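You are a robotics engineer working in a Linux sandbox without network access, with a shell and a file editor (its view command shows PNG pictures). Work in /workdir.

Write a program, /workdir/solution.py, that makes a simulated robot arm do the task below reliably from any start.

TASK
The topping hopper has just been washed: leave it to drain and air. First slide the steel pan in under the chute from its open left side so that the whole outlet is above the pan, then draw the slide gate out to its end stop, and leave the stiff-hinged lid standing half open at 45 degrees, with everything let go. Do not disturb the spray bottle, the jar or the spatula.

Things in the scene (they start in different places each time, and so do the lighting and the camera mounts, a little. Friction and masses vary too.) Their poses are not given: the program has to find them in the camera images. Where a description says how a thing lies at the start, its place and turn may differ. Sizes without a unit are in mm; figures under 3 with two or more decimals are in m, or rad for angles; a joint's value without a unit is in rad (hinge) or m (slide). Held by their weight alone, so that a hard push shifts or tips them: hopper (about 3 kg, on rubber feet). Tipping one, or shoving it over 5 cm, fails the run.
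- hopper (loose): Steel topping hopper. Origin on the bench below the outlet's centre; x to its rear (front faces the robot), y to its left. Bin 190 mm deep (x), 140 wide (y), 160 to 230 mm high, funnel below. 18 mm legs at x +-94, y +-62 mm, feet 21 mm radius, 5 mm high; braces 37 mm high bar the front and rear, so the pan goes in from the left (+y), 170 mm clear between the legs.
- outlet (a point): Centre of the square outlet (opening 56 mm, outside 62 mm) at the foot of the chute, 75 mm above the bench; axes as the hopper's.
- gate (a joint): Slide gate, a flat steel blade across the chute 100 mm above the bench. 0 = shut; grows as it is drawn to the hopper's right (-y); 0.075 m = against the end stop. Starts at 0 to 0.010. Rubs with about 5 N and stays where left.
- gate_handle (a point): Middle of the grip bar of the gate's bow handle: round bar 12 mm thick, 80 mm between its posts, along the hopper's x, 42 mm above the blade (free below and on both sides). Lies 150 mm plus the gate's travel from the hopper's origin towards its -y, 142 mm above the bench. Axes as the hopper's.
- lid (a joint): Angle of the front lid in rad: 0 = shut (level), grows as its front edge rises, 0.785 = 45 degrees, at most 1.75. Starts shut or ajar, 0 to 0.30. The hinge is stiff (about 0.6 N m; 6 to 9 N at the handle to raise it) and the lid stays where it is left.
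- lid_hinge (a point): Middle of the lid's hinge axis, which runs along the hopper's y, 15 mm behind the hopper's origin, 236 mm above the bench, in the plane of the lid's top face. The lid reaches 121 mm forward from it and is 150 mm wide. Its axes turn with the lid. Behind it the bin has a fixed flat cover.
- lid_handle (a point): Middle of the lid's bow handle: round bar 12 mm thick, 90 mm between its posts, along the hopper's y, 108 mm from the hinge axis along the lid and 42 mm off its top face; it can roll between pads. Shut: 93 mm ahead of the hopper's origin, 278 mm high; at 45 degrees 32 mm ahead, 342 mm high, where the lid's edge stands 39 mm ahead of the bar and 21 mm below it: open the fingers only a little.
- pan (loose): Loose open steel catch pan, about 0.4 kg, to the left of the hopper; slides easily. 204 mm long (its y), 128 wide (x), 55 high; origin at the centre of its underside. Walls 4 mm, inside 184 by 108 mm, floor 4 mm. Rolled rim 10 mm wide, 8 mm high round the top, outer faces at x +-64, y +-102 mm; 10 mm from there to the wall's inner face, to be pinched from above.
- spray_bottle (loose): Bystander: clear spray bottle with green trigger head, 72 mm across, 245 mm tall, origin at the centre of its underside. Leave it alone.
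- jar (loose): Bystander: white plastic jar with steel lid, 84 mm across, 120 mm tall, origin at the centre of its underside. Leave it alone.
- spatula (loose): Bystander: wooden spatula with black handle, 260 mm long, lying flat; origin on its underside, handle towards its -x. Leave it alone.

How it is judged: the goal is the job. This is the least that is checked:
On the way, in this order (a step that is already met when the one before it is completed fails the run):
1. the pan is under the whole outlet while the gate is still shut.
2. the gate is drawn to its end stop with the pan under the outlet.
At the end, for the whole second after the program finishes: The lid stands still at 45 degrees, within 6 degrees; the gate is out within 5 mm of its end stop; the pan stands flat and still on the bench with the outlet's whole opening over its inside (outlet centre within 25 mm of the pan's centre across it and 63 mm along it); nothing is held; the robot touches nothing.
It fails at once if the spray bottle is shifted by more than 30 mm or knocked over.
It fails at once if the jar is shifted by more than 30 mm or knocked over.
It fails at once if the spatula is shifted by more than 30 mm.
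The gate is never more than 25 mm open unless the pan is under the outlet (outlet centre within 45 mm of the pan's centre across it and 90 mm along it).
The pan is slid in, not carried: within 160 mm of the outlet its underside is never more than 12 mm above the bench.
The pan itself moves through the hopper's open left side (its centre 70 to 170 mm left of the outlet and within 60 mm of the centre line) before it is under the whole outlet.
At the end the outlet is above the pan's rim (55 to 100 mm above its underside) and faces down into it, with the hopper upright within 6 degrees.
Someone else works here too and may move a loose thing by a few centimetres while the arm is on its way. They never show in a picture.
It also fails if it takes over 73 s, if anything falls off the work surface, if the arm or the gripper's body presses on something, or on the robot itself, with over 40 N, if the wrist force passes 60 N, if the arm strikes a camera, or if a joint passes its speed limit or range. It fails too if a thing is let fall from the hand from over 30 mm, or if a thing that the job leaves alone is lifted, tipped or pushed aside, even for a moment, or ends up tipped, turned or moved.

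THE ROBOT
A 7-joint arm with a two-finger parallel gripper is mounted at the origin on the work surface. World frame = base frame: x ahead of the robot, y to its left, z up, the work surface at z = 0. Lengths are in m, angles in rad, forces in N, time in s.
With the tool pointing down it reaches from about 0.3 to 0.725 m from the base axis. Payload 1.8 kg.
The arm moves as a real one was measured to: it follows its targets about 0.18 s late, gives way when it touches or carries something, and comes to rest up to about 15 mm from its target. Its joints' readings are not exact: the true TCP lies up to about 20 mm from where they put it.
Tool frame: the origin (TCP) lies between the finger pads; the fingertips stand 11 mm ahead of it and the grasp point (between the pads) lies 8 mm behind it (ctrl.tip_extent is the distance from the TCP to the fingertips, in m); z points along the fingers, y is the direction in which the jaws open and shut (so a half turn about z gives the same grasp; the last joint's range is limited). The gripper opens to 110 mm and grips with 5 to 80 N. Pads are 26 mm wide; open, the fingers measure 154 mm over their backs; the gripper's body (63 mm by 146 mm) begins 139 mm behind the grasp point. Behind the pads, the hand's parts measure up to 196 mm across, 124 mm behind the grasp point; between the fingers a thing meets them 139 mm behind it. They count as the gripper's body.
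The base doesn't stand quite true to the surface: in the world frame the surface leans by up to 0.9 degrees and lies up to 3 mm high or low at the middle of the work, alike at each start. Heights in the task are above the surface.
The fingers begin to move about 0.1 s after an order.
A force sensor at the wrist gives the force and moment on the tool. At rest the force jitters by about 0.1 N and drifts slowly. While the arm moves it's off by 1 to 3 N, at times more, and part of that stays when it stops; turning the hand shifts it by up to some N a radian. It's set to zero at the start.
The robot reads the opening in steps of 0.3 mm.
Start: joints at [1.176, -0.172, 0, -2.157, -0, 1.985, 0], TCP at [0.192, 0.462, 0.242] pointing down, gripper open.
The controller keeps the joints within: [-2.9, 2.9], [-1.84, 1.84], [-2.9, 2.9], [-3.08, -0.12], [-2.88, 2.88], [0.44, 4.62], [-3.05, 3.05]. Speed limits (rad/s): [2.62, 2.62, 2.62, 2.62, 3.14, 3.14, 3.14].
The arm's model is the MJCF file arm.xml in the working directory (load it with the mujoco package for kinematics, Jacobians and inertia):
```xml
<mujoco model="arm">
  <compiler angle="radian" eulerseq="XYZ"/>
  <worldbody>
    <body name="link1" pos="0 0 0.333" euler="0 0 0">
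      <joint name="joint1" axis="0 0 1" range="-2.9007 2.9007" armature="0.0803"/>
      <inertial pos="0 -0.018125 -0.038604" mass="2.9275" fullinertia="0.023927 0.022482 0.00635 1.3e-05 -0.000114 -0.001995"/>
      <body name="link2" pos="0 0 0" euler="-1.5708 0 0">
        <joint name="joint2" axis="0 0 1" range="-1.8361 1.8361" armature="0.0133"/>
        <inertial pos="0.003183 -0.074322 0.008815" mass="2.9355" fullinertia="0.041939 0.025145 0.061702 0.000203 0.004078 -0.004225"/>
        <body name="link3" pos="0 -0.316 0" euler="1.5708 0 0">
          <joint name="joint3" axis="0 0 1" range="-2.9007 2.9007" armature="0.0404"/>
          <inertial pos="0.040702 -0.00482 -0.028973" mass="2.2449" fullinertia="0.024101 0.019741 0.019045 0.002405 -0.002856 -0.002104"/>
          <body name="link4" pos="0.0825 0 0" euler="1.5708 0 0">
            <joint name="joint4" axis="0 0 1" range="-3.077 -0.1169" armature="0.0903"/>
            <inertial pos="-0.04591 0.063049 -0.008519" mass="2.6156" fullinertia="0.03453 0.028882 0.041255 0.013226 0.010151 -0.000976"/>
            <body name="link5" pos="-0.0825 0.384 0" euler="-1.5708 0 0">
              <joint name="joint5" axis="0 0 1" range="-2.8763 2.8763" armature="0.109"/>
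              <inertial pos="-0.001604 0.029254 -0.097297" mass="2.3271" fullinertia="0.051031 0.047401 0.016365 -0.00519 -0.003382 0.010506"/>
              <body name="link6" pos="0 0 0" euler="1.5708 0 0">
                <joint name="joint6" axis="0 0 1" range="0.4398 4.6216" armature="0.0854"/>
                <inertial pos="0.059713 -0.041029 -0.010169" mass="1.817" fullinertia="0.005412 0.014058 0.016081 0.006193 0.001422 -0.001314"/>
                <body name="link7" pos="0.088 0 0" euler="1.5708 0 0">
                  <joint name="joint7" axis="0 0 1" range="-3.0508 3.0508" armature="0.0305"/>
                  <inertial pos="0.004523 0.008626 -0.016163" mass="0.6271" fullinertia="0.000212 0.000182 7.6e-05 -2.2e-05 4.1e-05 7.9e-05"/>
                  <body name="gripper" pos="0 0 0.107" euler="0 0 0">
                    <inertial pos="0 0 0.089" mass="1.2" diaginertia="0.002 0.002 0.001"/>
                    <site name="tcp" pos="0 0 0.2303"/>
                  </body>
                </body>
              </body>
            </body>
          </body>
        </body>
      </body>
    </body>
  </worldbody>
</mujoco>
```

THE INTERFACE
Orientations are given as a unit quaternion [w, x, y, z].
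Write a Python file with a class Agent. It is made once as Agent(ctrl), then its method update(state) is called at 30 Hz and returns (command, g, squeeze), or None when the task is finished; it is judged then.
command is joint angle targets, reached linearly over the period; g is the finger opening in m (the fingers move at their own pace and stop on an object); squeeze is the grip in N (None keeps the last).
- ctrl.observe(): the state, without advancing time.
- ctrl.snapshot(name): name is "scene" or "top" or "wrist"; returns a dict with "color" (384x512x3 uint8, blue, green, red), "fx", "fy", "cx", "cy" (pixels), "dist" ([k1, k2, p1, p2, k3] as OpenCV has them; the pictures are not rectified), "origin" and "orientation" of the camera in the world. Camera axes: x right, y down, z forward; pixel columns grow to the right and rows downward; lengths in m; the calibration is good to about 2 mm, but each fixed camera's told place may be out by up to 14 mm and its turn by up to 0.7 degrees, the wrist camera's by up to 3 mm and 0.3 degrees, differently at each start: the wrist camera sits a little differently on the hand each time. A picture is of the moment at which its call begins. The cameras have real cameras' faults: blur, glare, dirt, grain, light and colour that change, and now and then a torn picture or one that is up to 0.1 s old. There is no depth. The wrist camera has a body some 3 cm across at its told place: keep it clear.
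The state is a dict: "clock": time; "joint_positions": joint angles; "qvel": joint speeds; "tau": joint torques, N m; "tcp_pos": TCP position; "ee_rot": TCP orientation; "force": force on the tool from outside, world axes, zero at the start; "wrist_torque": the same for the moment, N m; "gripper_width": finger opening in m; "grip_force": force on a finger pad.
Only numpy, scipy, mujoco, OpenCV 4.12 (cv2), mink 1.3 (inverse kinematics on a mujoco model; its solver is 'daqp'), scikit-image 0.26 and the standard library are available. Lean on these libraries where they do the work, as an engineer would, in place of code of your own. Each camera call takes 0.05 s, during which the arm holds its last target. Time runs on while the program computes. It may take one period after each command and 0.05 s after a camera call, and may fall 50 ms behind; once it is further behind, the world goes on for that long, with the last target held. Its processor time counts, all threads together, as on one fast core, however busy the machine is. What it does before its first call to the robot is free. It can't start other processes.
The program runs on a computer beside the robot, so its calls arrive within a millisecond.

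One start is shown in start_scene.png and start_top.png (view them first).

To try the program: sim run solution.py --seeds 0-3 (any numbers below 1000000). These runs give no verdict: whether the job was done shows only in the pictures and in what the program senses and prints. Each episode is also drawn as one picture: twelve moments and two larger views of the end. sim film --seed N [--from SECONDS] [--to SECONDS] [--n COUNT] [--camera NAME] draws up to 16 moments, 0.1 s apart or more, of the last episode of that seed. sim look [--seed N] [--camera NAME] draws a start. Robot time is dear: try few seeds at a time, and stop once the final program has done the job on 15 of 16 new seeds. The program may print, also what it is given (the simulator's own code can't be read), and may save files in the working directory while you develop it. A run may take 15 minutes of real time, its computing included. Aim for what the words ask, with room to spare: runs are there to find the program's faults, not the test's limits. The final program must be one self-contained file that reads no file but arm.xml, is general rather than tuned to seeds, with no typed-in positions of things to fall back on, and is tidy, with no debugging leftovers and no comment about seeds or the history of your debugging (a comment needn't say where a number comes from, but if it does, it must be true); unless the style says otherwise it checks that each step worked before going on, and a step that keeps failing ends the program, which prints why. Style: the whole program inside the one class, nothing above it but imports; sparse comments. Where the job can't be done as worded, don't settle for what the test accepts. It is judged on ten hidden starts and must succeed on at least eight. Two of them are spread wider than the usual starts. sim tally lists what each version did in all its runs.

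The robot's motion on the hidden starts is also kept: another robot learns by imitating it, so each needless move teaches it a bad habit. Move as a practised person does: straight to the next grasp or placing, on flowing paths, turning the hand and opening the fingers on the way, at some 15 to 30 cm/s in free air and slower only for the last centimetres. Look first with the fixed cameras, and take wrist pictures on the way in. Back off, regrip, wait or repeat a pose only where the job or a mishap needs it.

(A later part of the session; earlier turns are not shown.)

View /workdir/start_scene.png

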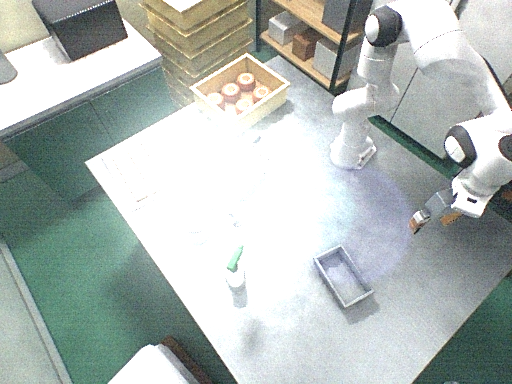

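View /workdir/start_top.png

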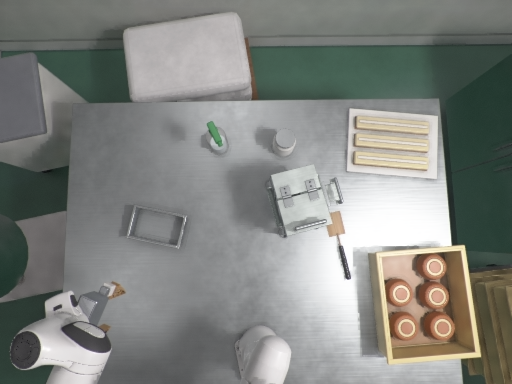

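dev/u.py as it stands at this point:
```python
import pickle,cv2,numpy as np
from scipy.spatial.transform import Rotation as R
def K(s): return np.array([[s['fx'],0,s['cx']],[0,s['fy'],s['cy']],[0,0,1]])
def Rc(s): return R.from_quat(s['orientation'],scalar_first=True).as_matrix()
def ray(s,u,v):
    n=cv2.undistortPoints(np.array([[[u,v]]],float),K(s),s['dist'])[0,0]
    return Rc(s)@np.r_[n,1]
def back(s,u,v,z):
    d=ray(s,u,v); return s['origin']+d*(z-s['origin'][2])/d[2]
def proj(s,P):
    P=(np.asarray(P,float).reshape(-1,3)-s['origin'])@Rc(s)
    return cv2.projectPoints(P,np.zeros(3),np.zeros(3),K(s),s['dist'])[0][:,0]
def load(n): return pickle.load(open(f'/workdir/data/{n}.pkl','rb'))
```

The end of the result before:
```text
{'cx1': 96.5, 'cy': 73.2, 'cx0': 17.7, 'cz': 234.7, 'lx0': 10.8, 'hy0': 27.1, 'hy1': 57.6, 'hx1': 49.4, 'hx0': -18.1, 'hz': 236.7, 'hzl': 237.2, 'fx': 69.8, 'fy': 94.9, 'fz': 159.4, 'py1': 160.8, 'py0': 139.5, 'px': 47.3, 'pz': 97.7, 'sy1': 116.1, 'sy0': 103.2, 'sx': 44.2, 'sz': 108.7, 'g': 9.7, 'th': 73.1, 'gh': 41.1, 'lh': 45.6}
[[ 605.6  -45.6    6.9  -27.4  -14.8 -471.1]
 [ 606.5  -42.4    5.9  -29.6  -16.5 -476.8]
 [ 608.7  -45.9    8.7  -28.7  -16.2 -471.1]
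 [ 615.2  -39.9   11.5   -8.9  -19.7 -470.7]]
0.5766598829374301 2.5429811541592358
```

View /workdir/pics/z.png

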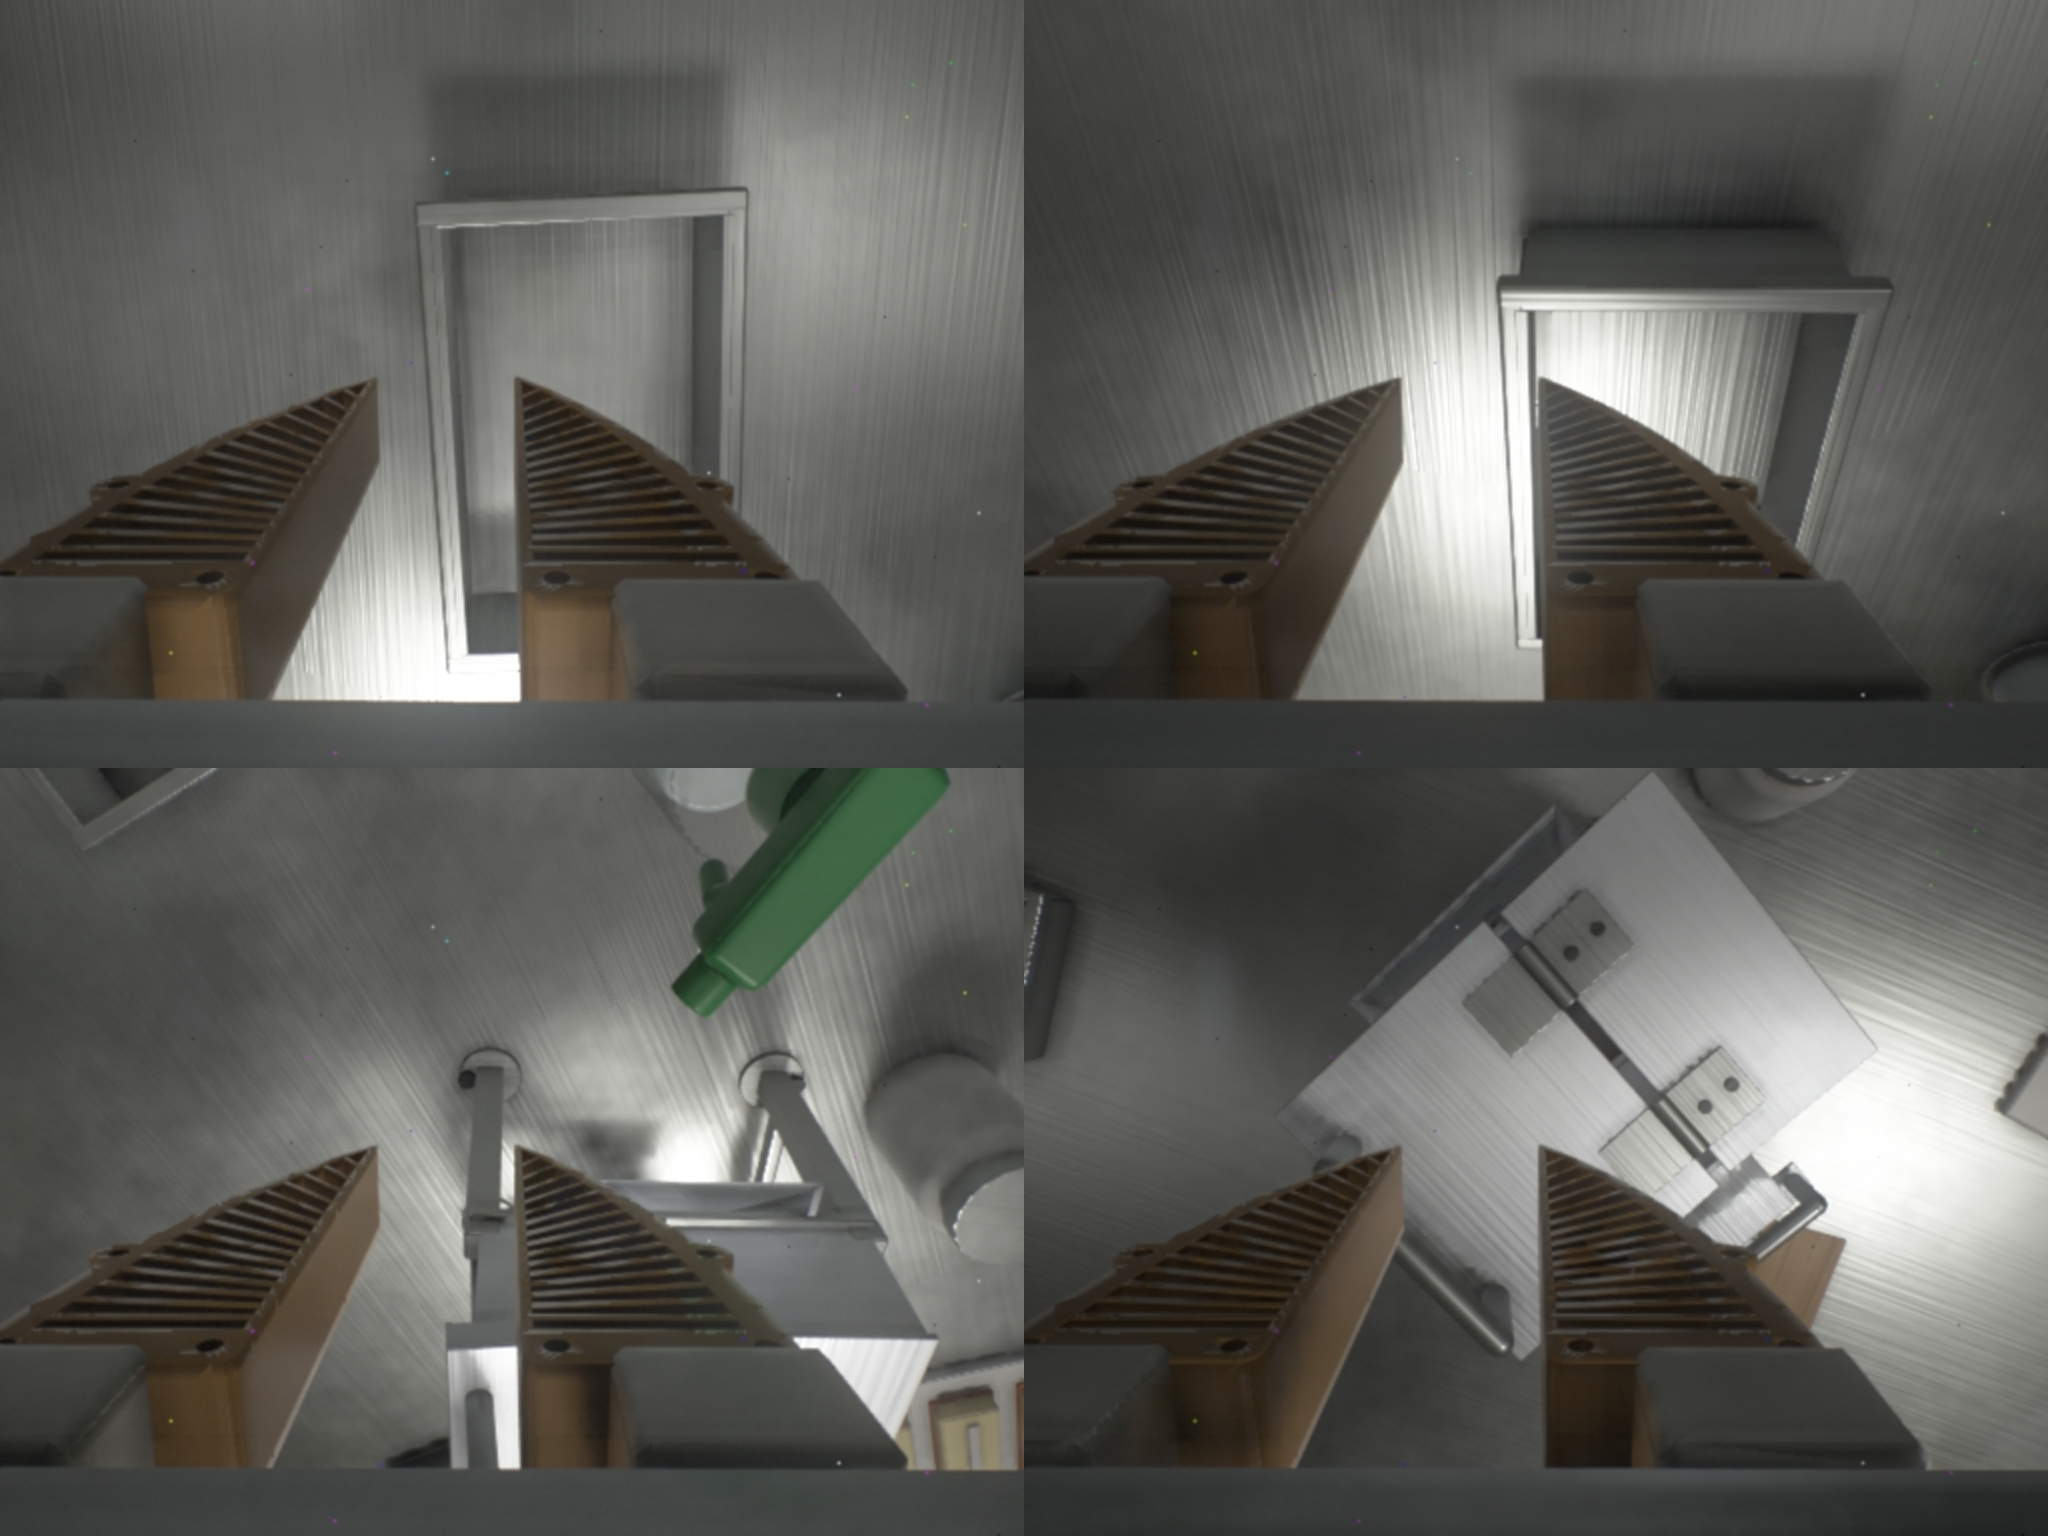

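```bash
cd /workdir/dev; cat > idn2.py <<'E'
from u import *
import mujoco
np.set_printoptions(precision=2,suppress=True,linewidth=200)
m=mujoco.MjModel.from_xml_path('../arm.xml');d=mujoco.MjData(m)
L=load('sur_19')['log']
for off in (0,.1,.23):
 for dl in (2.5,3,3.5,4):
  A=[];b=[];A2=[]
  for i in range(6,len(L)-1):
    st=L[i][0]
    if L[i+1][0]['clock']-L[i-5][0]['clock']>.21: continue
    d.qpos[:]=st['joint_positions'];d.qvel[:]=st['qvel'];mujoco.mj_forward(m,d)
    B=d.body('gripper')
    jp=np.zeros((3,7));jr=np.zeros((3,7));mujoco.mj_jac(m,d,jp,jr,B.xpos+off*B.xmat.reshape(3,3)[:,2],B.id)
    k=int(dl);f=dl-k
    e=L[i-k][1]*(1-f)+f*L[i-k-1][1]-d.qpos;v=d.qvel.copy()
    A.append(np.c_[np.diag(e),-np.diag(v),jp.T@jp@e,jr.T@jr@e,-jp.T@jp@v,-jr.T@jr@v]);b.append(st['tau']-d.qfrc_bias)
    acc=(L[i+1][0]['qvel']-L[i-1][0]['qvel'])*15;Ma=np.zeros(7);mujoco.mj_mulM(m,d,Ma,acc)
    A2.append((v,b[-1]-Ma))
  A=np.vstack(A);b=np.concatenate(b);x=np.linalg.lstsq(A,b,rcond=None)[0]
  print(off,dl,x,(A@x-b).std().round(3))
v=np.array([a[0] for a in A2]);r=np.array([a[1] for a in A2])
for j in range(7):
    k=abs(v[:,j])>.03; print(j,np.linalg.lstsq(np.c_[np.sign(v[k,j]),v[k,j],np.ones(k.sum())],r[k,j],rcond=None)[0])
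s=load('sur_19')['pics'][0];st=s['st'];s=s['wrist'];Rt=R.from_quat(st['ee_rot'],scalar_first=True)
for uv,dep in [((258,189),215),((258,230),218),((310,208),175),((365,241),137),((410,290),112),((453,345),90),((261,350),110),((188,189),215),((189,230),218),((135,350),110),((45,243),137)]:
    print(uv,Rt.inv().apply(s['origin']+ray(s,*uv)*dep/1000-st['tcp_pos'])*1000)
E
python idn2.py
cat > vis.py <<'E'
from types import SimpleNamespace

import cv2
import mink
import mujoco
import numpy as np
from numpy.lib.stride_tricks import sliding_window_view
from scipy.interpolate import CubicSpline
from scipy.optimize import least_squares
from scipy.spatial.transform import Rotation, RotationSpline


class Agent:
    """Slides the pan under the hopper, draws the gate and props the lid at 45 degrees.

    A thing's pose is [x, y, z, lean about x, lean about y, yaw, lid angle, gate travel].
    Poses come from fitting wireframes to the edges in the pictures.
    """

    BODY, LID, GATE = 0, 1, 2
    HINGE = np.array([0.015, 0, 0.236])

    # ---------------------------------------------------------------- shapes

    @staticmethod
    def wireframe(lines, boxes, spacing):
        """Samples polylines (corners, part, radius) in mm; boxes (part, low, high) hide what lies behind."""
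        rows = []
        for corners, part, radius in lines:
            for a, b in zip(np.array(corners[:-1], float), np.array(corners[1:], float)):
                length = np.linalg.norm(b - a)
                count = max(1, round(length / spacing))
                rows += [[*(a + (b - a) * (i + 0.5) / count) / 1000, *(b - a) / length, radius / 1000, part]
                         for i in range(count)]
        rows = np.array(rows)
        return SimpleNamespace(points=rows[:, :3], along=rows[:, 3:6], radius=rows[:, 6], part=rows[:, 7],
                               boxes=[(part, np.array(lo) / 1000, np.array(hi) / 1000) for part, lo, hi in boxes])

    @staticmethod
    def rectangle(x0, x1, y0, y1, z):
        return [(x0, y0, z), (x1, y0, z), (x1, y1, z), (x0, y1, z), (x0, y0, z)]

    @staticmethod
    def circle(x, y, z, r):
        return [(x + r * np.cos(a), y + r * np.sin(a), z) for a in np.linspace(0, 2 * np.pi, round(r / 2) + 3)]

    def hopper_shape(self):
        body, lid, gate = self.BODY, self.LID, self.GATE
        lines = [(self.rectangle(18, 97, -73, 73, 235), body, 0), (self.rectangle(-106, 11, -75, 75, 236), lid, 0),
                 (self.rectangle(-44, 44, -116, -103, 109), body, 0),
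                 ([(-47, -139, 100), (-47, -161, 100), (47, -161, 100), (47, -139, 100)], gate, 0)]
        for s in (-1, 1):
            lines += [([(20, 27 * s, 237), (49, 27 * s, 237), (49, 57 * s, 237), (20, 57 * s, 237)], body, 0),
                      ([(10, 27 * s, 238), (-18, 27 * s, 238), (-18, 57 * s, 238), (10, 57 * s, 238)], lid, 0),
                      ([(-70, 75 * s, 160), (-70, 95 * s, 160), (70, 95 * s, 160), (70, 75 * s, 160)], body, 0),
                      ([(-93, -45, 278), (-93, 45, 278)], lid, 6 * s),
                      ([(-40, -150, 142), (40, -150, 142)], gate, 6 * s)]
            for x in (-94, 94):
                lines += [(self.circle(x, 62 * s, 4, 21), body, 0)]
                lines += [([(x, 62 * s, 10), (x, 62 * s, 150)], body, r) for r in (-11, 11)]
        boxes = [(body, (-95, -70, 160), (95, 70, 233)), (body, (-66, -90, 145), (66, 90, 158)),
                 (body, (-42, -114, 96), (42, 50, 106)), (gate, (-35, -158, 96), (35, -100, 98)),
                 (lid, (-104, -73, 233), (9, 73, 235))]
        return self.wireframe(lines, boxes, 10)

    def pan_shape(self):
        body = self.BODY
        lines = [(self.rectangle(-60, 60, -98, 98, 51), body, 4.5), (self.rectangle(-54, 54, -92, 92, 55), body, 0),
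                 (self.rectangle(-54, 54, -92, 92, 4), body, 0), (self.rectangle(-58, 58, -96, 96, 0), body, 0)]
        boxes = [(body, (-57, -95, 1), (57, 95, 3))]
        for x in (-1, 1):
            boxes += [(body, (56 * x - 1, -95, 1), (56 * x + 1, 95, 53)), (body, (-57, 94 * x - 1, 1), (57, 94 * x + 1, 53))]
        return self.wireframe(lines, boxes, 9)

    def jar_shape(self):
        lines = [(self.circle(0, 0, 119, 37), self.BODY, 0), (self.circle(0, 0, 3, 42), self.BODY, 0),
                 (self.circle(0, 0, 95, 42), self.BODY, 0)]
        lines += [([(0, 0, 5), (0, 0, 95)], self.BODY, r) for r in (-42, 42)]
        return self.wireframe(lines, [(self.BODY, (-29, -29, 5), (29, 29, 117))], 10)

    @staticmethod
    def turn(pose):
        return Rotation.from_rotvec([pose[3], pose[4], 0]) * Rotation.from_rotvec([0, 0, pose[5]])

    def part_frames(self, pose):
        body = self.turn(pose).as_matrix()
        lid = body @ cv2.Rodrigues(np.array([0, pose[6], 0.0]))[0]
        return [(body, pose[:3]), (lid, pose[:3] + (body - lid) @ self.HINGE), (body, pose[:3] - body[:, 1] * pose[7])]

    # ---------------------------------------------------------------- vision

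    def picture(self, name):
        """Takes a picture and returns its undistorted, contrast-normalised edges, with the robot masked out."""
        raw = self.ctrl.snapshot(name)
        matrix = np.array([[raw["fx"], 0, raw["cx"]], [0, raw["fy"], raw["cy"]], [0, 0, 1]])
        if name not in self.maps:
            self.maps[name] = cv2.initUndistortRectifyMap(matrix, np.array(raw["dist"]), None, matrix,
                                                          raw["color"].shape[1::-1], cv2.CV_32FC1)
        color = cv2.remap(raw["color"], *self.maps[name], cv2.INTER_LINEAR, borderMode=cv2.BORDER_REPLICATE)
        shot = SimpleNamespace(color=color, origin=np.array(raw["origin"]), close=name == "wrist",
                               axes=Rotation.from_quat(raw["orientation"], scalar_first=True).as_matrix(),
                               focal=matrix.diagonal()[:2], centre=matrix[:2, 2])
        shot.clear = self.finger_mask(shot) if shot.close else self.arm_mask(shot)
        gray = cv2.cvtColor(color, cv2.COLOR_BGR2GRAY).astype(np.float32)
        shot.gradient, shot.strength = self.gradients(gray, shot.clear, 1.0 if shot.close else 0.6)
        shot.step = 2 if shot.close else 1
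        coarse = (self.gradients(cv2.pyrDown(gray), shot.clear[::2, ::2], 0.5) if shot.close
                  else (shot.gradient, shot.strength))
        shot.layers = self.direction_layers(*coarse)
        return shot

    @staticmethod
    def gradients(gray, clear, blur):
        gray = cv2.GaussianBlur(gray, (0, 0), blur)
        gx, gy = (cv2.Scharr(gray, cv2.CV_32F, d, 1 - d, scale=1 / 32) for d in (1, 0))
        size = cv2.magnitude(gx, gy)
        return cv2.merge([gx, gy]), clear / (size + cv2.blur(size, (15, 15)) + 0.7)

    @staticmethod
    def direction_layers(gradient, strength):
        """Edge evidence for each of 8 normal directions; clutter averages to zero."""
        gx, gy = (g * strength * 100 for g in cv2.split(gradient))
        across = [np.abs(cv2.addWeighted(gx, np.cos(a), gy, np.sin(a), 0)) for a in np.arange(8) * np.pi / 8]
        layers = [cv2.GaussianBlur(np.maximum(across[i] - across[i - 4], 0), (3, 3), 0.7) for i in range(8)]
        return np.array([layer - cv2.blur(layer, (11, 11)) * 0.7 for layer in layers]).astype(np.int8)

    @staticmethod
    def project(shot, points):
        local = (points - shot.origin) @ shot.axes
        depth = np.maximum(local[..., 2:], 0.02)
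        return local[..., :2] / depth * shot.focal + shot.centre, depth

    @staticmethod
    def ray(shot, pixel):
        return shot.axes @ np.append((pixel - shot.centre) / shot.focal, 1)

    def on_level(self, shot, pixel, height):
        ray = self.ray(shot, pixel)
        return shot.origin + ray * (height - shot.origin[2]) / ray[2]

    def finger_mask(self, shot):
        mask = np.ones(shot.color.shape[:2], np.uint8)
        finger = np.array([(12, 0, 12), (-13, 0, 12), (14, 14, -30), (15, 38, -68), (16, 44, -100), (16, 60, -135),
                           (-16, 0, -135), (16, 0, -135)]) / 1000 + [0, self.state["gripper_width"] / 2, 0]
        palm = np.array([(x, y, -0.155) for x in (-0.03, 0.028) for y in (-0.1, 0.1)])
        position, turn = self.tool()
        for part in (finger, finger * [1, -1, 1], palm):
            pixels = self.project(shot, position + turn.apply(part))[0]
            cv2.fillConvexPoly(mask, cv2.convexHull(pixels.astype(np.int32)), 0)
        return cv2.erode(mask, np.ones((11, 11), np.uint8))

    def arm_mask(self, shot):
        mask = np.ones(shot.color.shape[:2], np.uint8)
        self.data.qpos[:] = self.state["joint_positions"]
        mujoco.mj_kinematics(self.model, self.data)
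        position, turn = self.tool()
        links = [np.zeros(3), *self.data.xpos[2:]]
        hand = position + turn.apply([(0, 0, -0.17), (0, 0, 0), (0, -0.06, -0.16), (0, 0.06, -0.16), (0.066, 0, -0.21)])
        rods = [(a, b, 0.075) for a, b in zip(links, links[1:])]
        rods += [(links[-1], hand[0], 0.055), (hand[0], hand[1], 0.03), (hand[2], hand[3], 0.05), (hand[0], hand[4], 0.035)]
        for a, b, radius in rods:
            pixels, depth = self.project(shot, np.array([a, b]))
            cv2.line(mask, *map(tuple, pixels.astype(int).tolist()), 0, int(2 * radius * shot.focal[0] / depth.min()))
        return mask

    def outline(self, shot, shape, pose):
        """The wireframe's unhidden points: in the world, in the picture, their normals there and their parts."""
        frames = self.part_frames(pose)
        points, along = np.empty_like(shape.points), np.empty_like(shape.points)
        for part, (axes, origin) in enumerate(frames):
            mine = shape.part == part
            points[mine], along[mine] = shape.points[mine] @ axes.T + origin, shape.along[mine] @ axes.T
        side = np.cross(along, shot.origin - points)
        points += side * (shape.radius / np.linalg.norm(side, axis=1))[:, None]
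        seen = np.ones(len(points), bool)
        for part, low, high in shape.boxes:
            axes, origin = frames[part]
            eye, sight = ((shot.origin - origin) @ axes)[:, None], axes.T @ (points - shot.origin).T + 1e-9
            a, b = (low[:, None] - eye) / sight, (high[:, None] - eye) / sight
            seen &= np.minimum(a, b).max(0) > np.minimum(np.maximum(a, b).min(0), 1)
        points, along = points[seen], along[seen]
        pixels = self.project(shot, points)[0]
        normals = (self.project(shot, points + 0.001 * along)[0] - pixels)[:, ::-1] * [1, -1]
        return points, pixels, normals / (np.linalg.norm(normals, axis=1, keepdims=True) + 1e-9), shape.part[seen]

    def search(self, shot, shape, guesses, reach):
        """Slides each guess's outline over the picture by up to reach; returns the poses found, best first."""
        middle = shape.points.mean(0)
        distance = np.linalg.norm(guesses[0][:3] + middle - shot.origin)
        span = int(reach * shot.focal[0] / distance / shot.step) + 1
        padded = np.pad(shot.layers, ((0, 0), (2 * span, 2 * span), (2 * span, 2 * span)))
        windows = sliding_window_view(padded, (2 * span + 1, 2 * span + 1), axis=(1, 2))
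        found = []
        for guess in guesses:
            points, pixels, normals, _ = self.outline(shot, shape, guess)
            u, v = np.round(pixels / shot.step).astype(int).T + span
            layer = np.round(np.arctan2(normals[:, 1], normals[:, 0]) * 8 / np.pi).astype(int) % 8
            inside = (u >= 0) & (v >= 0) & (u < windows.shape[2]) & (v < windows.shape[1])
            if not inside.any():
                continue
            votes = windows[layer[inside], v[inside], u[inside]].sum(0, dtype=np.int16)
            shift = np.array(np.unravel_index(votes.argmax(), votes.shape))[::-1] - span
            anchor = points[inside].mean(0)
            pixel, depth = self.project(shot, anchor)
            pixel = pixel + shift * shot.step
            moved = shot.origin + self.ray(shot, pixel) * depth if shot.close else self.on_level(shot, pixel, anchor[2])
            found.append((votes.max(), guess + np.r_[moved - anchor, np.zeros(5)]))
        return [pose for _, pose in sorted(found, key=lambda f: -f[0])]

    def refine(self, shot, shape, pose, prior, spread):
        """Gauss-Newton fit to the nearest edges; returns the pose, its match and the share of the outline in view."""
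        pose = pose.copy()
        for width in (4, 3, 2, 1.5, 1.5) if shot.close else (2, 1.5, 1, 1):
            points, pixels, normals, part = self.outline(shot, shape, pose)
            offsets = np.linspace(-2, 2, 21) * width
            probes = (pixels[:, None] + normals[:, None] * offsets[:, None]).astype(np.float32)
            gradient = cv2.remap(shot.gradient, probes, None, cv2.INTER_LINEAR)
            strength = cv2.remap(shot.strength, probes, None, cv2.INTER_LINEAR)
            across = np.abs(np.einsum("nkc,nc->nk", gradient, normals))
            askew = np.abs(np.einsum("nkc,nc->nk", gradient, normals[:, ::-1] * [1, -1]))
            peaks = (across >= np.roll(across, 1, 1)) & (across >= np.roll(across, -1, 1))
            evidence = peaks * np.maximum(across - askew, 0) * strength * np.exp(-0.5 * (offsets / width) ** 2)
            miss, weight = offsets[evidence.argmax(1)], evidence.max(1)
            depth = self.project(shot, points)[1]
            pull = np.c_[normals * shot.focal, -np.sum(normals * (pixels - shot.centre), 1)] / depth @ shot.axes.T
            axes = self.turn(pose).as_matrix()
            swing = np.cross(axes[:, 1], points - pose[:3] - axes @ self.HINGE)
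            jacobian = np.c_[pull, np.cross(points - pose[:3], pull),
                             np.sum(pull * swing, 1) * (part == self.LID), -pull @ axes[:, 1] * (part == self.GATE)]
            weighted = jacobian.T * weight * 0.5
            pose += np.linalg.solve(weighted @ jacobian + np.diag(spread ** -2.0),
                                    weighted @ miss + (prior - pose) / spread ** 2)
        in_view = strength[:, 10] > 0
        match = weight[in_view].sum() / (in_view.sum() + 10)
        return SimpleNamespace(pose=pose, match=match, view=in_view.sum() / len(shape.points), total=weight[in_view].sum())

    def survey(self, shot, shape, yaws, lid=0.0):
        """Looks for a thing all over the arm's working area."""
        tile = 0.2
        guesses = [np.array([x, y, 0, 0, 0, yaw, lid, 0]) for x in np.arange(0.35, 0.8, tile)
                   for y in np.arange(-0.3, 0.55, tile) for yaw in yaws]
        return self.best_fit(shot, shape, self.search(shot, shape, guesses, tile * 0.55)[:4])

    def best_fit(self, shot, shape, poses):
        spread = np.array([0.1, 0.1, 0.006, 0.005, 0.005, 0.5, 0.15, 0.005])
        return max((self.refine(shot, shape, pose, pose, spread) for pose in poses), key=lambda fit: fit.total)

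    def tool(self):
        return self.state["tcp_pos"], Rotation.from_quat(self.state["ee_rot"], scalar_first=True)
E
cat > tv.py <<'E'
from u import *
import mujoco,time,sys
from vis import Agent
cv2.setNumThreads(1)
np.set_printoptions(precision=3,suppress=True,linewidth=200)
class C:
    def snapshot(s,n): return s.d[n][0] if isinstance(s.d[n],list) else s.d[n]
def mk():
    a=Agent();a.ctrl=C();a.maps={};a.model=mujoco.MjModel.from_xml_path('../arm.xml');a.data=mujoco.MjData(a.model);return a
def draw(a,shot,items,z=2):
    im=shot.color.copy(); im[shot.clear==0]//=2
    im=cv2.resize(im,None,fx=z,fy=z,interpolation=cv2.INTER_CUBIC)
    for sh,p in items:
        for q in a.outline(shot,sh,p)[1]: cv2.circle(im,tuple(((q+.5)*z-.5).round().astype(int).tolist()),1,(0,0,255),-1)
    return im
if __name__=='__main__':
  a=mk();H,P,J=a.hopper_shape(),a.pan_shape(),a.jar_shape();out={}
  for cam in('top','scene'):
    ims=[]
    for s in range(24):
        d=load(f'cap_{s}');a.ctrl.d=d;a.state=d['st'];t=time.process_time()
        shot=a.picture(cam);t1=time.process_time()
        h=a.survey(shot,H,np.arange(-1,.8,.1),.15);t2=time.process_time()
        p=a.survey(shot,P,np.arange(-1.57,1.5,.1));t3=time.process_time()
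        j=a.survey(shot,J,[0]);t4=time.process_time()
        print(cam,s,h.pose,'%.2f'%h.match,p.pose[[0,1,2,5]],'%.2f'%p.match,j.pose[:2],'%.2f'%j.match,np.diff([t,t1,t2,t3,t4]))
        out[cam,s]=h.pose,p.pose,j.pose
        im=draw(a,shot,[(H,h.pose),(P,p.pose),(J,j.pose)]);ims.append(im[170:520,230:730] if cam=='top' else im[280:630,250:750])
    cv2.imwrite(f'../pics/z{cam}.png',np.vstack([np.hstack(ims[i:i+4]) for i in range(0,24,4)]))
  pickle.dump(out,open('../data/poses.pkl','wb'))
E
OMP_NUM_THREADS=1 python tv.py
```

View /workdir/pics/ztop.png

```text
0 2.5 [ 40.13  29.78  49.71  23.69  36.73  23.52  10.18   7.18   5.99   7.04   5.95   4.12   2.51   1.31 364.02  13.93  37.4    2.23] 0.188
0 3 [ 39.23  31.67  54.38  23.86  36.19  25.53  10.16   6.35   6.18   6.7    5.91   3.52   2.35   1.16 421.19  15.1   37.77   2.17] 0.185
0 3.5 [ 37.53  33.51  57.41  22.73  35.25  26.98   9.33   5.37   6.23   5.93   5.48   2.84   2.04   0.88 472.7   16.    35.93   2.03] 0.232
0 4 [ 34.97  35.21  59.41  20.2   33.8   28.16   7.69   4.29   6.2    4.87   4.78   2.14   1.65   0.54 525.95  16.9   32.83   1.86] 0.32
0.1 2.5 [ 52.75  41.21  40.88  19.96  30.95  29.05   9.36   8.53   7.81   5.25   5.41   3.11   3.24   1.34 326.43  14.09  30.9    2.02] 0.299
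0.1 3 [ 53.59  44.91  42.9   20.02  29.75  31.56   9.57   7.75   8.09   4.7    5.36   2.51   3.09   1.24 365.33  14.55  29.77   1.83] 0.329
0.1 3.5 [ 53.31  48.04  43.51  19.04  28.43  33.16   9.07   6.73   8.08   3.86   4.98   1.9    2.73   1.03 397.34  14.73  26.97   1.59] 0.381
0.1 4 [ 51.98  50.56  42.94  16.91  26.86  34.26   7.93   5.58   7.87   2.82   4.35   1.31   2.25   0.75 427.16  14.81  23.24   1.33] 0.458
0.23 2.5 [ 69.61  51.97  43.9   18.05  24.84  28.91  10.48  10.72   9.53   4.86   4.56   2.25   3.45   1.57 219.25  11.28  17.36   1.47] 0.517
0.23 3 [ 70.4   55.68  44.27  18.4   24.1   30.68  11.33   9.73   9.58   4.11   4.46   1.81   3.26   1.54 232.84  10.7   15.4    1.18] 0.56
0.23 3.5 [ 69.79  58.07  43.43  18.02  23.28  31.43  11.42   8.47   9.21   3.17   4.11   1.36   2.85   1.36 242.24  10.09  12.82   0.91] 0.608
0.23 4 [ 67.68  59.07  41.13  16.75  22.34  31.53  10.9    7.05   8.51   2.08   3.55   0.93   2.33   1.11 248.97   9.48   9.98   0.67] 0.668
0 [ 0.78 -2.16  0.46]
1 [ 1.15 -0.4  -0.25]
2 [ 0.36 -0.77  0.25]
3 [ 1.13  0.37 -0.03]
4 [ 1.02 -0.06  0.19]
5 [ 0.47 -0.16 -0.18]
6 [ 0.52 -0.01 -0.02]
(258, 189) [13.97 19.77 -0.61]
(258, 230) [-9.06 19.8  -2.31]
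(310, 208) [ 15.3   42.42 -41.2 ]
(365, 241) [ 14.97  56.07 -80.08]
(410, 290) [  10.54   61.75 -106.53]
(453, 345) [   9.03   62.8  -129.31]
(261, 350) [  -4.94   19.18 -111.74]
(188, 189) [ 13.98 -18.58  -0.57]
(189, 230) [ -9.05 -18.53  -2.27]
(135, 350) [  -4.93  -16.14 -111.71]
(45, 243) [ 14.32 -55.65 -80.12]
top 0 [ 0.516 -0.112  0.001  0.001  0.001  0.069  0.162 -0.002] 0.37 [ 0.606  0.312 -0.     0.144] 0.36 [ 0.822 -0.156] 0.35 [0.04  0.171 0.218 0.012]
top 1 [ 0.67  -0.014 -0.001 -0.001  0.001 -0.103  0.142 -0.002] 0.35 [ 0.497  0.242  0.001 -0.063] 0.39 [ 0.855 -0.182] 0.35 [0.013 0.161 0.215 0.011]
top 2 [ 0.592 -0.02   0.007  0.001  0.001  0.117  0.121 -0.001] 0.36 [ 0.535  0.348 -0.003 -0.292] 0.41 [ 0.812 -0.077] 0.37 [0.011 0.161 0.208 0.013]
top 3 [ 0.603 -0.068  0.004  0.     0.002 -0.068  0.253  0.002] 0.35 [ 0.361  0.32  -0.002 -0.249] 0.38 [0.775 0.176] 0.27 [0.012 0.173 0.206 0.011]
top 4 [ 0.499 -0.075 -0.002 -0.002  0.001 -0.07   0.091  0.007] 0.43 [ 0.45  -0.086 -0.002 -0.075] 0.32 [ 0.8   -0.107] 0.40 [0.009 0.16  0.218 0.014]
top 5 [ 0.624 -0.17  -0.001 -0.001  0.001 -0.278  0.165  0.004] 0.31 [ 0.573  0.364 -0.006 -0.335] 0.40 [ 0.799 -0.058] 0.37 [0.01  0.167 0.216 0.012]
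top 6 [ 0.531 -0.013  0.003 -0.002  0.003  0.077  0.192  0.003] 0.40 [ 0.511 -0.016 -0.003  0.051] 0.36 [0.799 0.085] 0.42 [0.01  0.168 0.213 0.012]
top 7 [ 0.574 -0.045  0.    -0.002  0.    -0.308  0.242  0.001] 0.39 [ 0.488  0.399 -0.002  0.236] 0.41 [ 0.802 -0.116] 0.31 [0.011 0.178 0.217 0.012]
top 8 [ 0.592 -0.107  0.003 -0.     0.    -0.288  0.096  0.001] 0.38 [ 0.581 -0.121 -0.004 -0.277] 0.32 [ 0.818 -0.147] 0.33 [0.013 0.168 0.223 0.012]
top 9 [ 0.588 -0.032 -0.001  0.     0.001 -0.032  0.189  0.001] 0.31 [ 0.597  0.324 -0.001  0.268] 0.38 [0.873 0.011] 0.32 [0.015 0.169 0.222 0.012]
top 10 [ 0.632 -0.202 -0.003 -0.003  0.002 -0.452  0.156  0.002] 0.34 [ 0.69  -0.211 -0.001  1.107] 0.27 [ 0.766 -0.016] 0.38 [0.012 0.173 0.215 0.013]
top 11 [ 0.639 -0.156  0.001 -0.002  0.002 -0.615  0.187 -0.001] 0.32 [ 0.383  0.385 -0.001 -0.264] 0.23 [ 0.745 -0.036] 0.28 [0.012 0.17  0.203 0.012]
top 12 [0.605 0.01  0.001 0.    0.    0.179 0.144 0.003] 0.35 [ 0.588  0.255 -0.001 -0.369] 0.31 [ 0.785 -0.086] 0.31 [0.013 0.172 0.217 0.012]
top 13 [ 0.613 -0.028  0.001 -0.001  0.002 -0.432  0.215 -0.001] 0.33 [ 0.52   0.431 -0.002 -0.305] 0.39 [ 0.813 -0.115] 0.34 [0.012 0.171 0.218 0.012]
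top 14 [ 0.511 -0.053 -0.    -0.001 -0.     0.335  0.195 -0.002] 0.40 [ 0.489 -0.081 -0.003  0.347] 0.40 [ 0.743 -0.117] 0.36 [0.011 0.171 0.228 0.012]
top 15 [ 0.52  -0.081  0.    -0.001  0.001 -0.527  0.166  0.003] 0.36 [ 0.544  0.204  0.002 -0.11 ] 0.42 [ 0.75  -0.034] 0.30 [0.011 0.168 0.205 0.012]
top 16 [ 0.571 -0.203  0.     0.001 -0.    -0.034  0.055  0.007] 0.37 [ 0.592  0.23  -0.     0.25 ] 0.42 [0.785 0.066] 0.19 [0.013 0.176 0.219 0.013]
top 17 [ 0.574 -0.172  0.001  0.    -0.001 -0.011  0.218  0.002] 0.35 [ 0.461  0.216 -0.     0.096] 0.41 [ 0.774 -0.15 ] 0.38 [0.013 0.173 0.227 0.012]
top 18 [ 0.561 -0.082 -0.003 -0.    -0.001  0.089  0.17   0.001] 0.42 [ 0.549 -0.103 -0.004  0.105] 0.34 [ 0.792 -0.13 ] 0.35 [0.013 0.162 0.21  0.012]
top 19 [ 0.61  -0.015 -0.    -0.002  0.001 -0.449  0.137 -0.   ] 0.42 [ 0.5    0.412 -0.002  0.025] 0.37 [ 0.813 -0.067] 0.32 [0.012 0.169 0.213 0.012]
top 20 [ 0.565 -0.054  0.    -0.001  0.001  0.254  0.179 -0.   ] 0.36 [0.458 0.358 0.001 0.344] 0.38 [ 0.787 -0.094] 0.32 [0.012 0.175 0.225 0.012]
top 21 [ 0.649 -0.139  0.001  0.     0.    -0.076  0.227  0.004] 0.35 [ 0.569  0.308  0.    -0.28 ] 0.39 [ 0.852 -0.028] 0.33 [0.011 0.166 0.221 0.011]
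top 22 [ 0.564 -0.102  0.002 -0.002  0.     0.027  0.09  -0.002] 0.35 [ 0.551 -0.123 -0.001  0.035] 0.32 [0.724 0.174] 0.24 [0.011 0.164 0.222 0.012]
top 23 [ 0.659 -0.05   0.    -0.001  0.001  0.189  0.23  -0.003] 0.33 [ 0.648 -0.076 -0.001  0.206] 0.30 [0.548 0.394] 0.28 [0.013 0.165 0.207 0.011]
scene 0 [ 0.494 -0.114  0.004  0.001  0.001  0.091  0.147 -0.002] 0.35 [ 0.563  0.353 -0.001  0.157] 0.40 [ 0.794 -0.156] 0.33 [0.01  0.148 0.197 0.012]
scene 1 [ 0.688 -0.027 -0.003  0.001 -0.    -0.108  0.184 -0.001] 0.40 [ 0.512  0.221  0.    -0.024] 0.26 [0.768 0.188] 0.19 [0.01  0.159 0.198 0.011]
scene 2 [ 0.577 -0.007 -0.003  0.002  0.     0.106  0.09  -0.001] 0.38 [ 0.524  0.354 -0.003 -0.314] 0.39 [ 0.793 -0.06 ] 0.38 [0.012 0.153 0.205 0.012]
scene 3 [ 0.606 -0.059 -0.001 -0.     0.001 -0.078  0.209  0.001] 0.38 [ 0.372  0.324 -0.003 -0.192] 0.37 [ 0.799 -0.009] 0.40 [0.012 0.153 0.197 0.011]
scene 4 [ 0.498 -0.084 -0.001  0.001  0.001 -0.063  0.257  0.   ] 0.37 [ 0.511  0.383 -0.002 -0.206] 0.35 [ 0.806 -0.112] 0.34 [0.009 0.15  0.195 0.012]
scene 5 [ 0.793 -0.436  0.01   0.    -0.003 -0.07   0.19   0.   ] 0.23 [ 0.564  0.348  0.    -0.318] 0.42 [ 0.803 -0.069] 0.31 [0.011 0.151 0.199 0.012]
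scene 6 [ 0.547 -0.009  0.    -0.    -0.001  0.079  0.205  0.003] 0.37 [ 0.55   0.311 -0.002 -0.098] 0.34 [0.813 0.092] 0.32 [0.01  0.153 0.199 0.011]
scene 7 [ 0.561 -0.033  0.002  0.001  0.002 -0.324  0.267  0.   ] 0.42 [ 0.458 -0.122  0.001 -0.307] 0.29 [ 0.783 -0.104] 0.38 [0.011 0.158 0.2   0.011]
scene 8 [ 0.604 -0.11  -0.002 -0.001 -0.001 -0.294  0.024  0.004] 0.33 [ 0.535  0.292 -0.005 -0.084] 0.36 [ 0.829 -0.152] 0.29 [0.01  0.152 0.211 0.012]
scene 9 [ 0.569 -0.028 -0.     0.001  0.    -0.016  0.018  0.   ] 0.37 [ 0.588  0.332 -0.001  0.284] 0.35 [0.789 0.456] 0.18 [0.01  0.162 0.211 0.012]
scene 10 [ 0.783 -0.408  0.005 -0.001 -0.001 -0.187  0.071  0.003] 0.23 [0.466 0.297 0.001 0.251] 0.33 [ 0.77  -0.007] 0.35 [0.01  0.161 0.192 0.011]
scene 11 [ 0.649 -0.166  0.     0.001  0.002 -0.627  0.253  0.001] 0.30 [ 0.403  0.368 -0.003 -0.261] 0.32 [ 0.752 -0.047] 0.32 [0.009 0.155 0.209 0.011]
scene 12 [ 0.61  -0.01  -0.     0.001  0.002 -0.     0.176 -0.001] 0.21 [ 0.596  0.239 -0.001 -0.272] 0.43 [ 0.791 -0.099] 0.31 [0.009 0.147 0.201 0.011]
scene 13 [ 0.594 -0.036  0.001 -0.001  0.    -0.444  0.216 -0.002] 0.41 [ 0.578 -0.187 -0.004 -0.432] 0.30 [ 0.79  -0.128] 0.36 [0.01  0.157 0.197 0.011]
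scene 14 [ 0.514 -0.048 -0.     0.001  0.001  0.347  0.187  0.001] 0.33 [ 0.611  0.257 -0.001  0.167] 0.28 [ 0.743 -0.113] 0.27 [0.009 0.154 0.208 0.011]
scene 15 [ 0.513 -0.078 -0.004  0.001  0.    -0.545  0.182  0.   ] 0.38 [ 0.54   0.202 -0.005 -0.113] 0.46 [ 0.742 -0.035] 0.36 [0.009 0.154 0.209 0.011]
scene 16 [ 0.584 -0.175 -0.004 -0.     0.002 -0.03   0.032  0.002] 0.36 [ 0.733 -0.433 -0.    -0.142] 0.32 [0.807 0.053] 0.22 [0.009 0.151 0.195 0.011]
scene 17 [ 0.601 -0.185  0.     0.     0.     0.009  0.123 -0.001] 0.37 [ 0.605 -0.29  -0.    -0.025] 0.33 [ 0.802 -0.161] 0.41 [0.009 0.161 0.209 0.012]
scene 18 [ 0.56  -0.077 -0.002  0.001 -0.     0.084  0.129 -0.   ] 0.35 [ 0.542  0.306 -0.     0.07 ] 0.30 [ 0.79  -0.131] 0.33 [0.011 0.152 0.21  0.012]
scene 19 [ 0.591 -0.022 -0.    -0.     0.001 -0.456  0.117  0.004] 0.28 [ 0.726 -0.43   0.    -0.138] 0.27 [ 0.794 -0.077] 0.32 [0.011 0.146 0.199 0.012]
scene 20 [ 0.566 -0.052 -0.    -0.001 -0.002  0.245  0.234  0.002] 0.36 [0.46  0.346 0.    0.338] 0.37 [ 0.786 -0.094] 0.31 [0.01  0.15  0.183 0.01 ]
scene 21 [ 0.635 -0.151  0.002  0.    -0.    -0.091  0.301 -0.001] 0.36 [ 0.552  0.291 -0.002 -0.275] 0.44 [ 0.836 -0.047] 0.35 [0.009 0.142 0.189 0.01 ]
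scene 22 [ 0.552 -0.085 -0.001 -0.     0.     0.015  0.156 -0.001] 0.36 [ 0.58   0.325 -0.001  0.236] 0.44 [ 0.766 -0.002] 0.38 [0.008 0.144 0.203 0.012]
scene 23 [ 0.651 -0.033 -0.001  0.     0.     0.196  0.241  0.001] 0.37 [ 0.554  0.371 -0.004 -0.211] 0.41 [ 0.808 -0.208] 0.30 [0.01  0.16  0.202 0.011]
```

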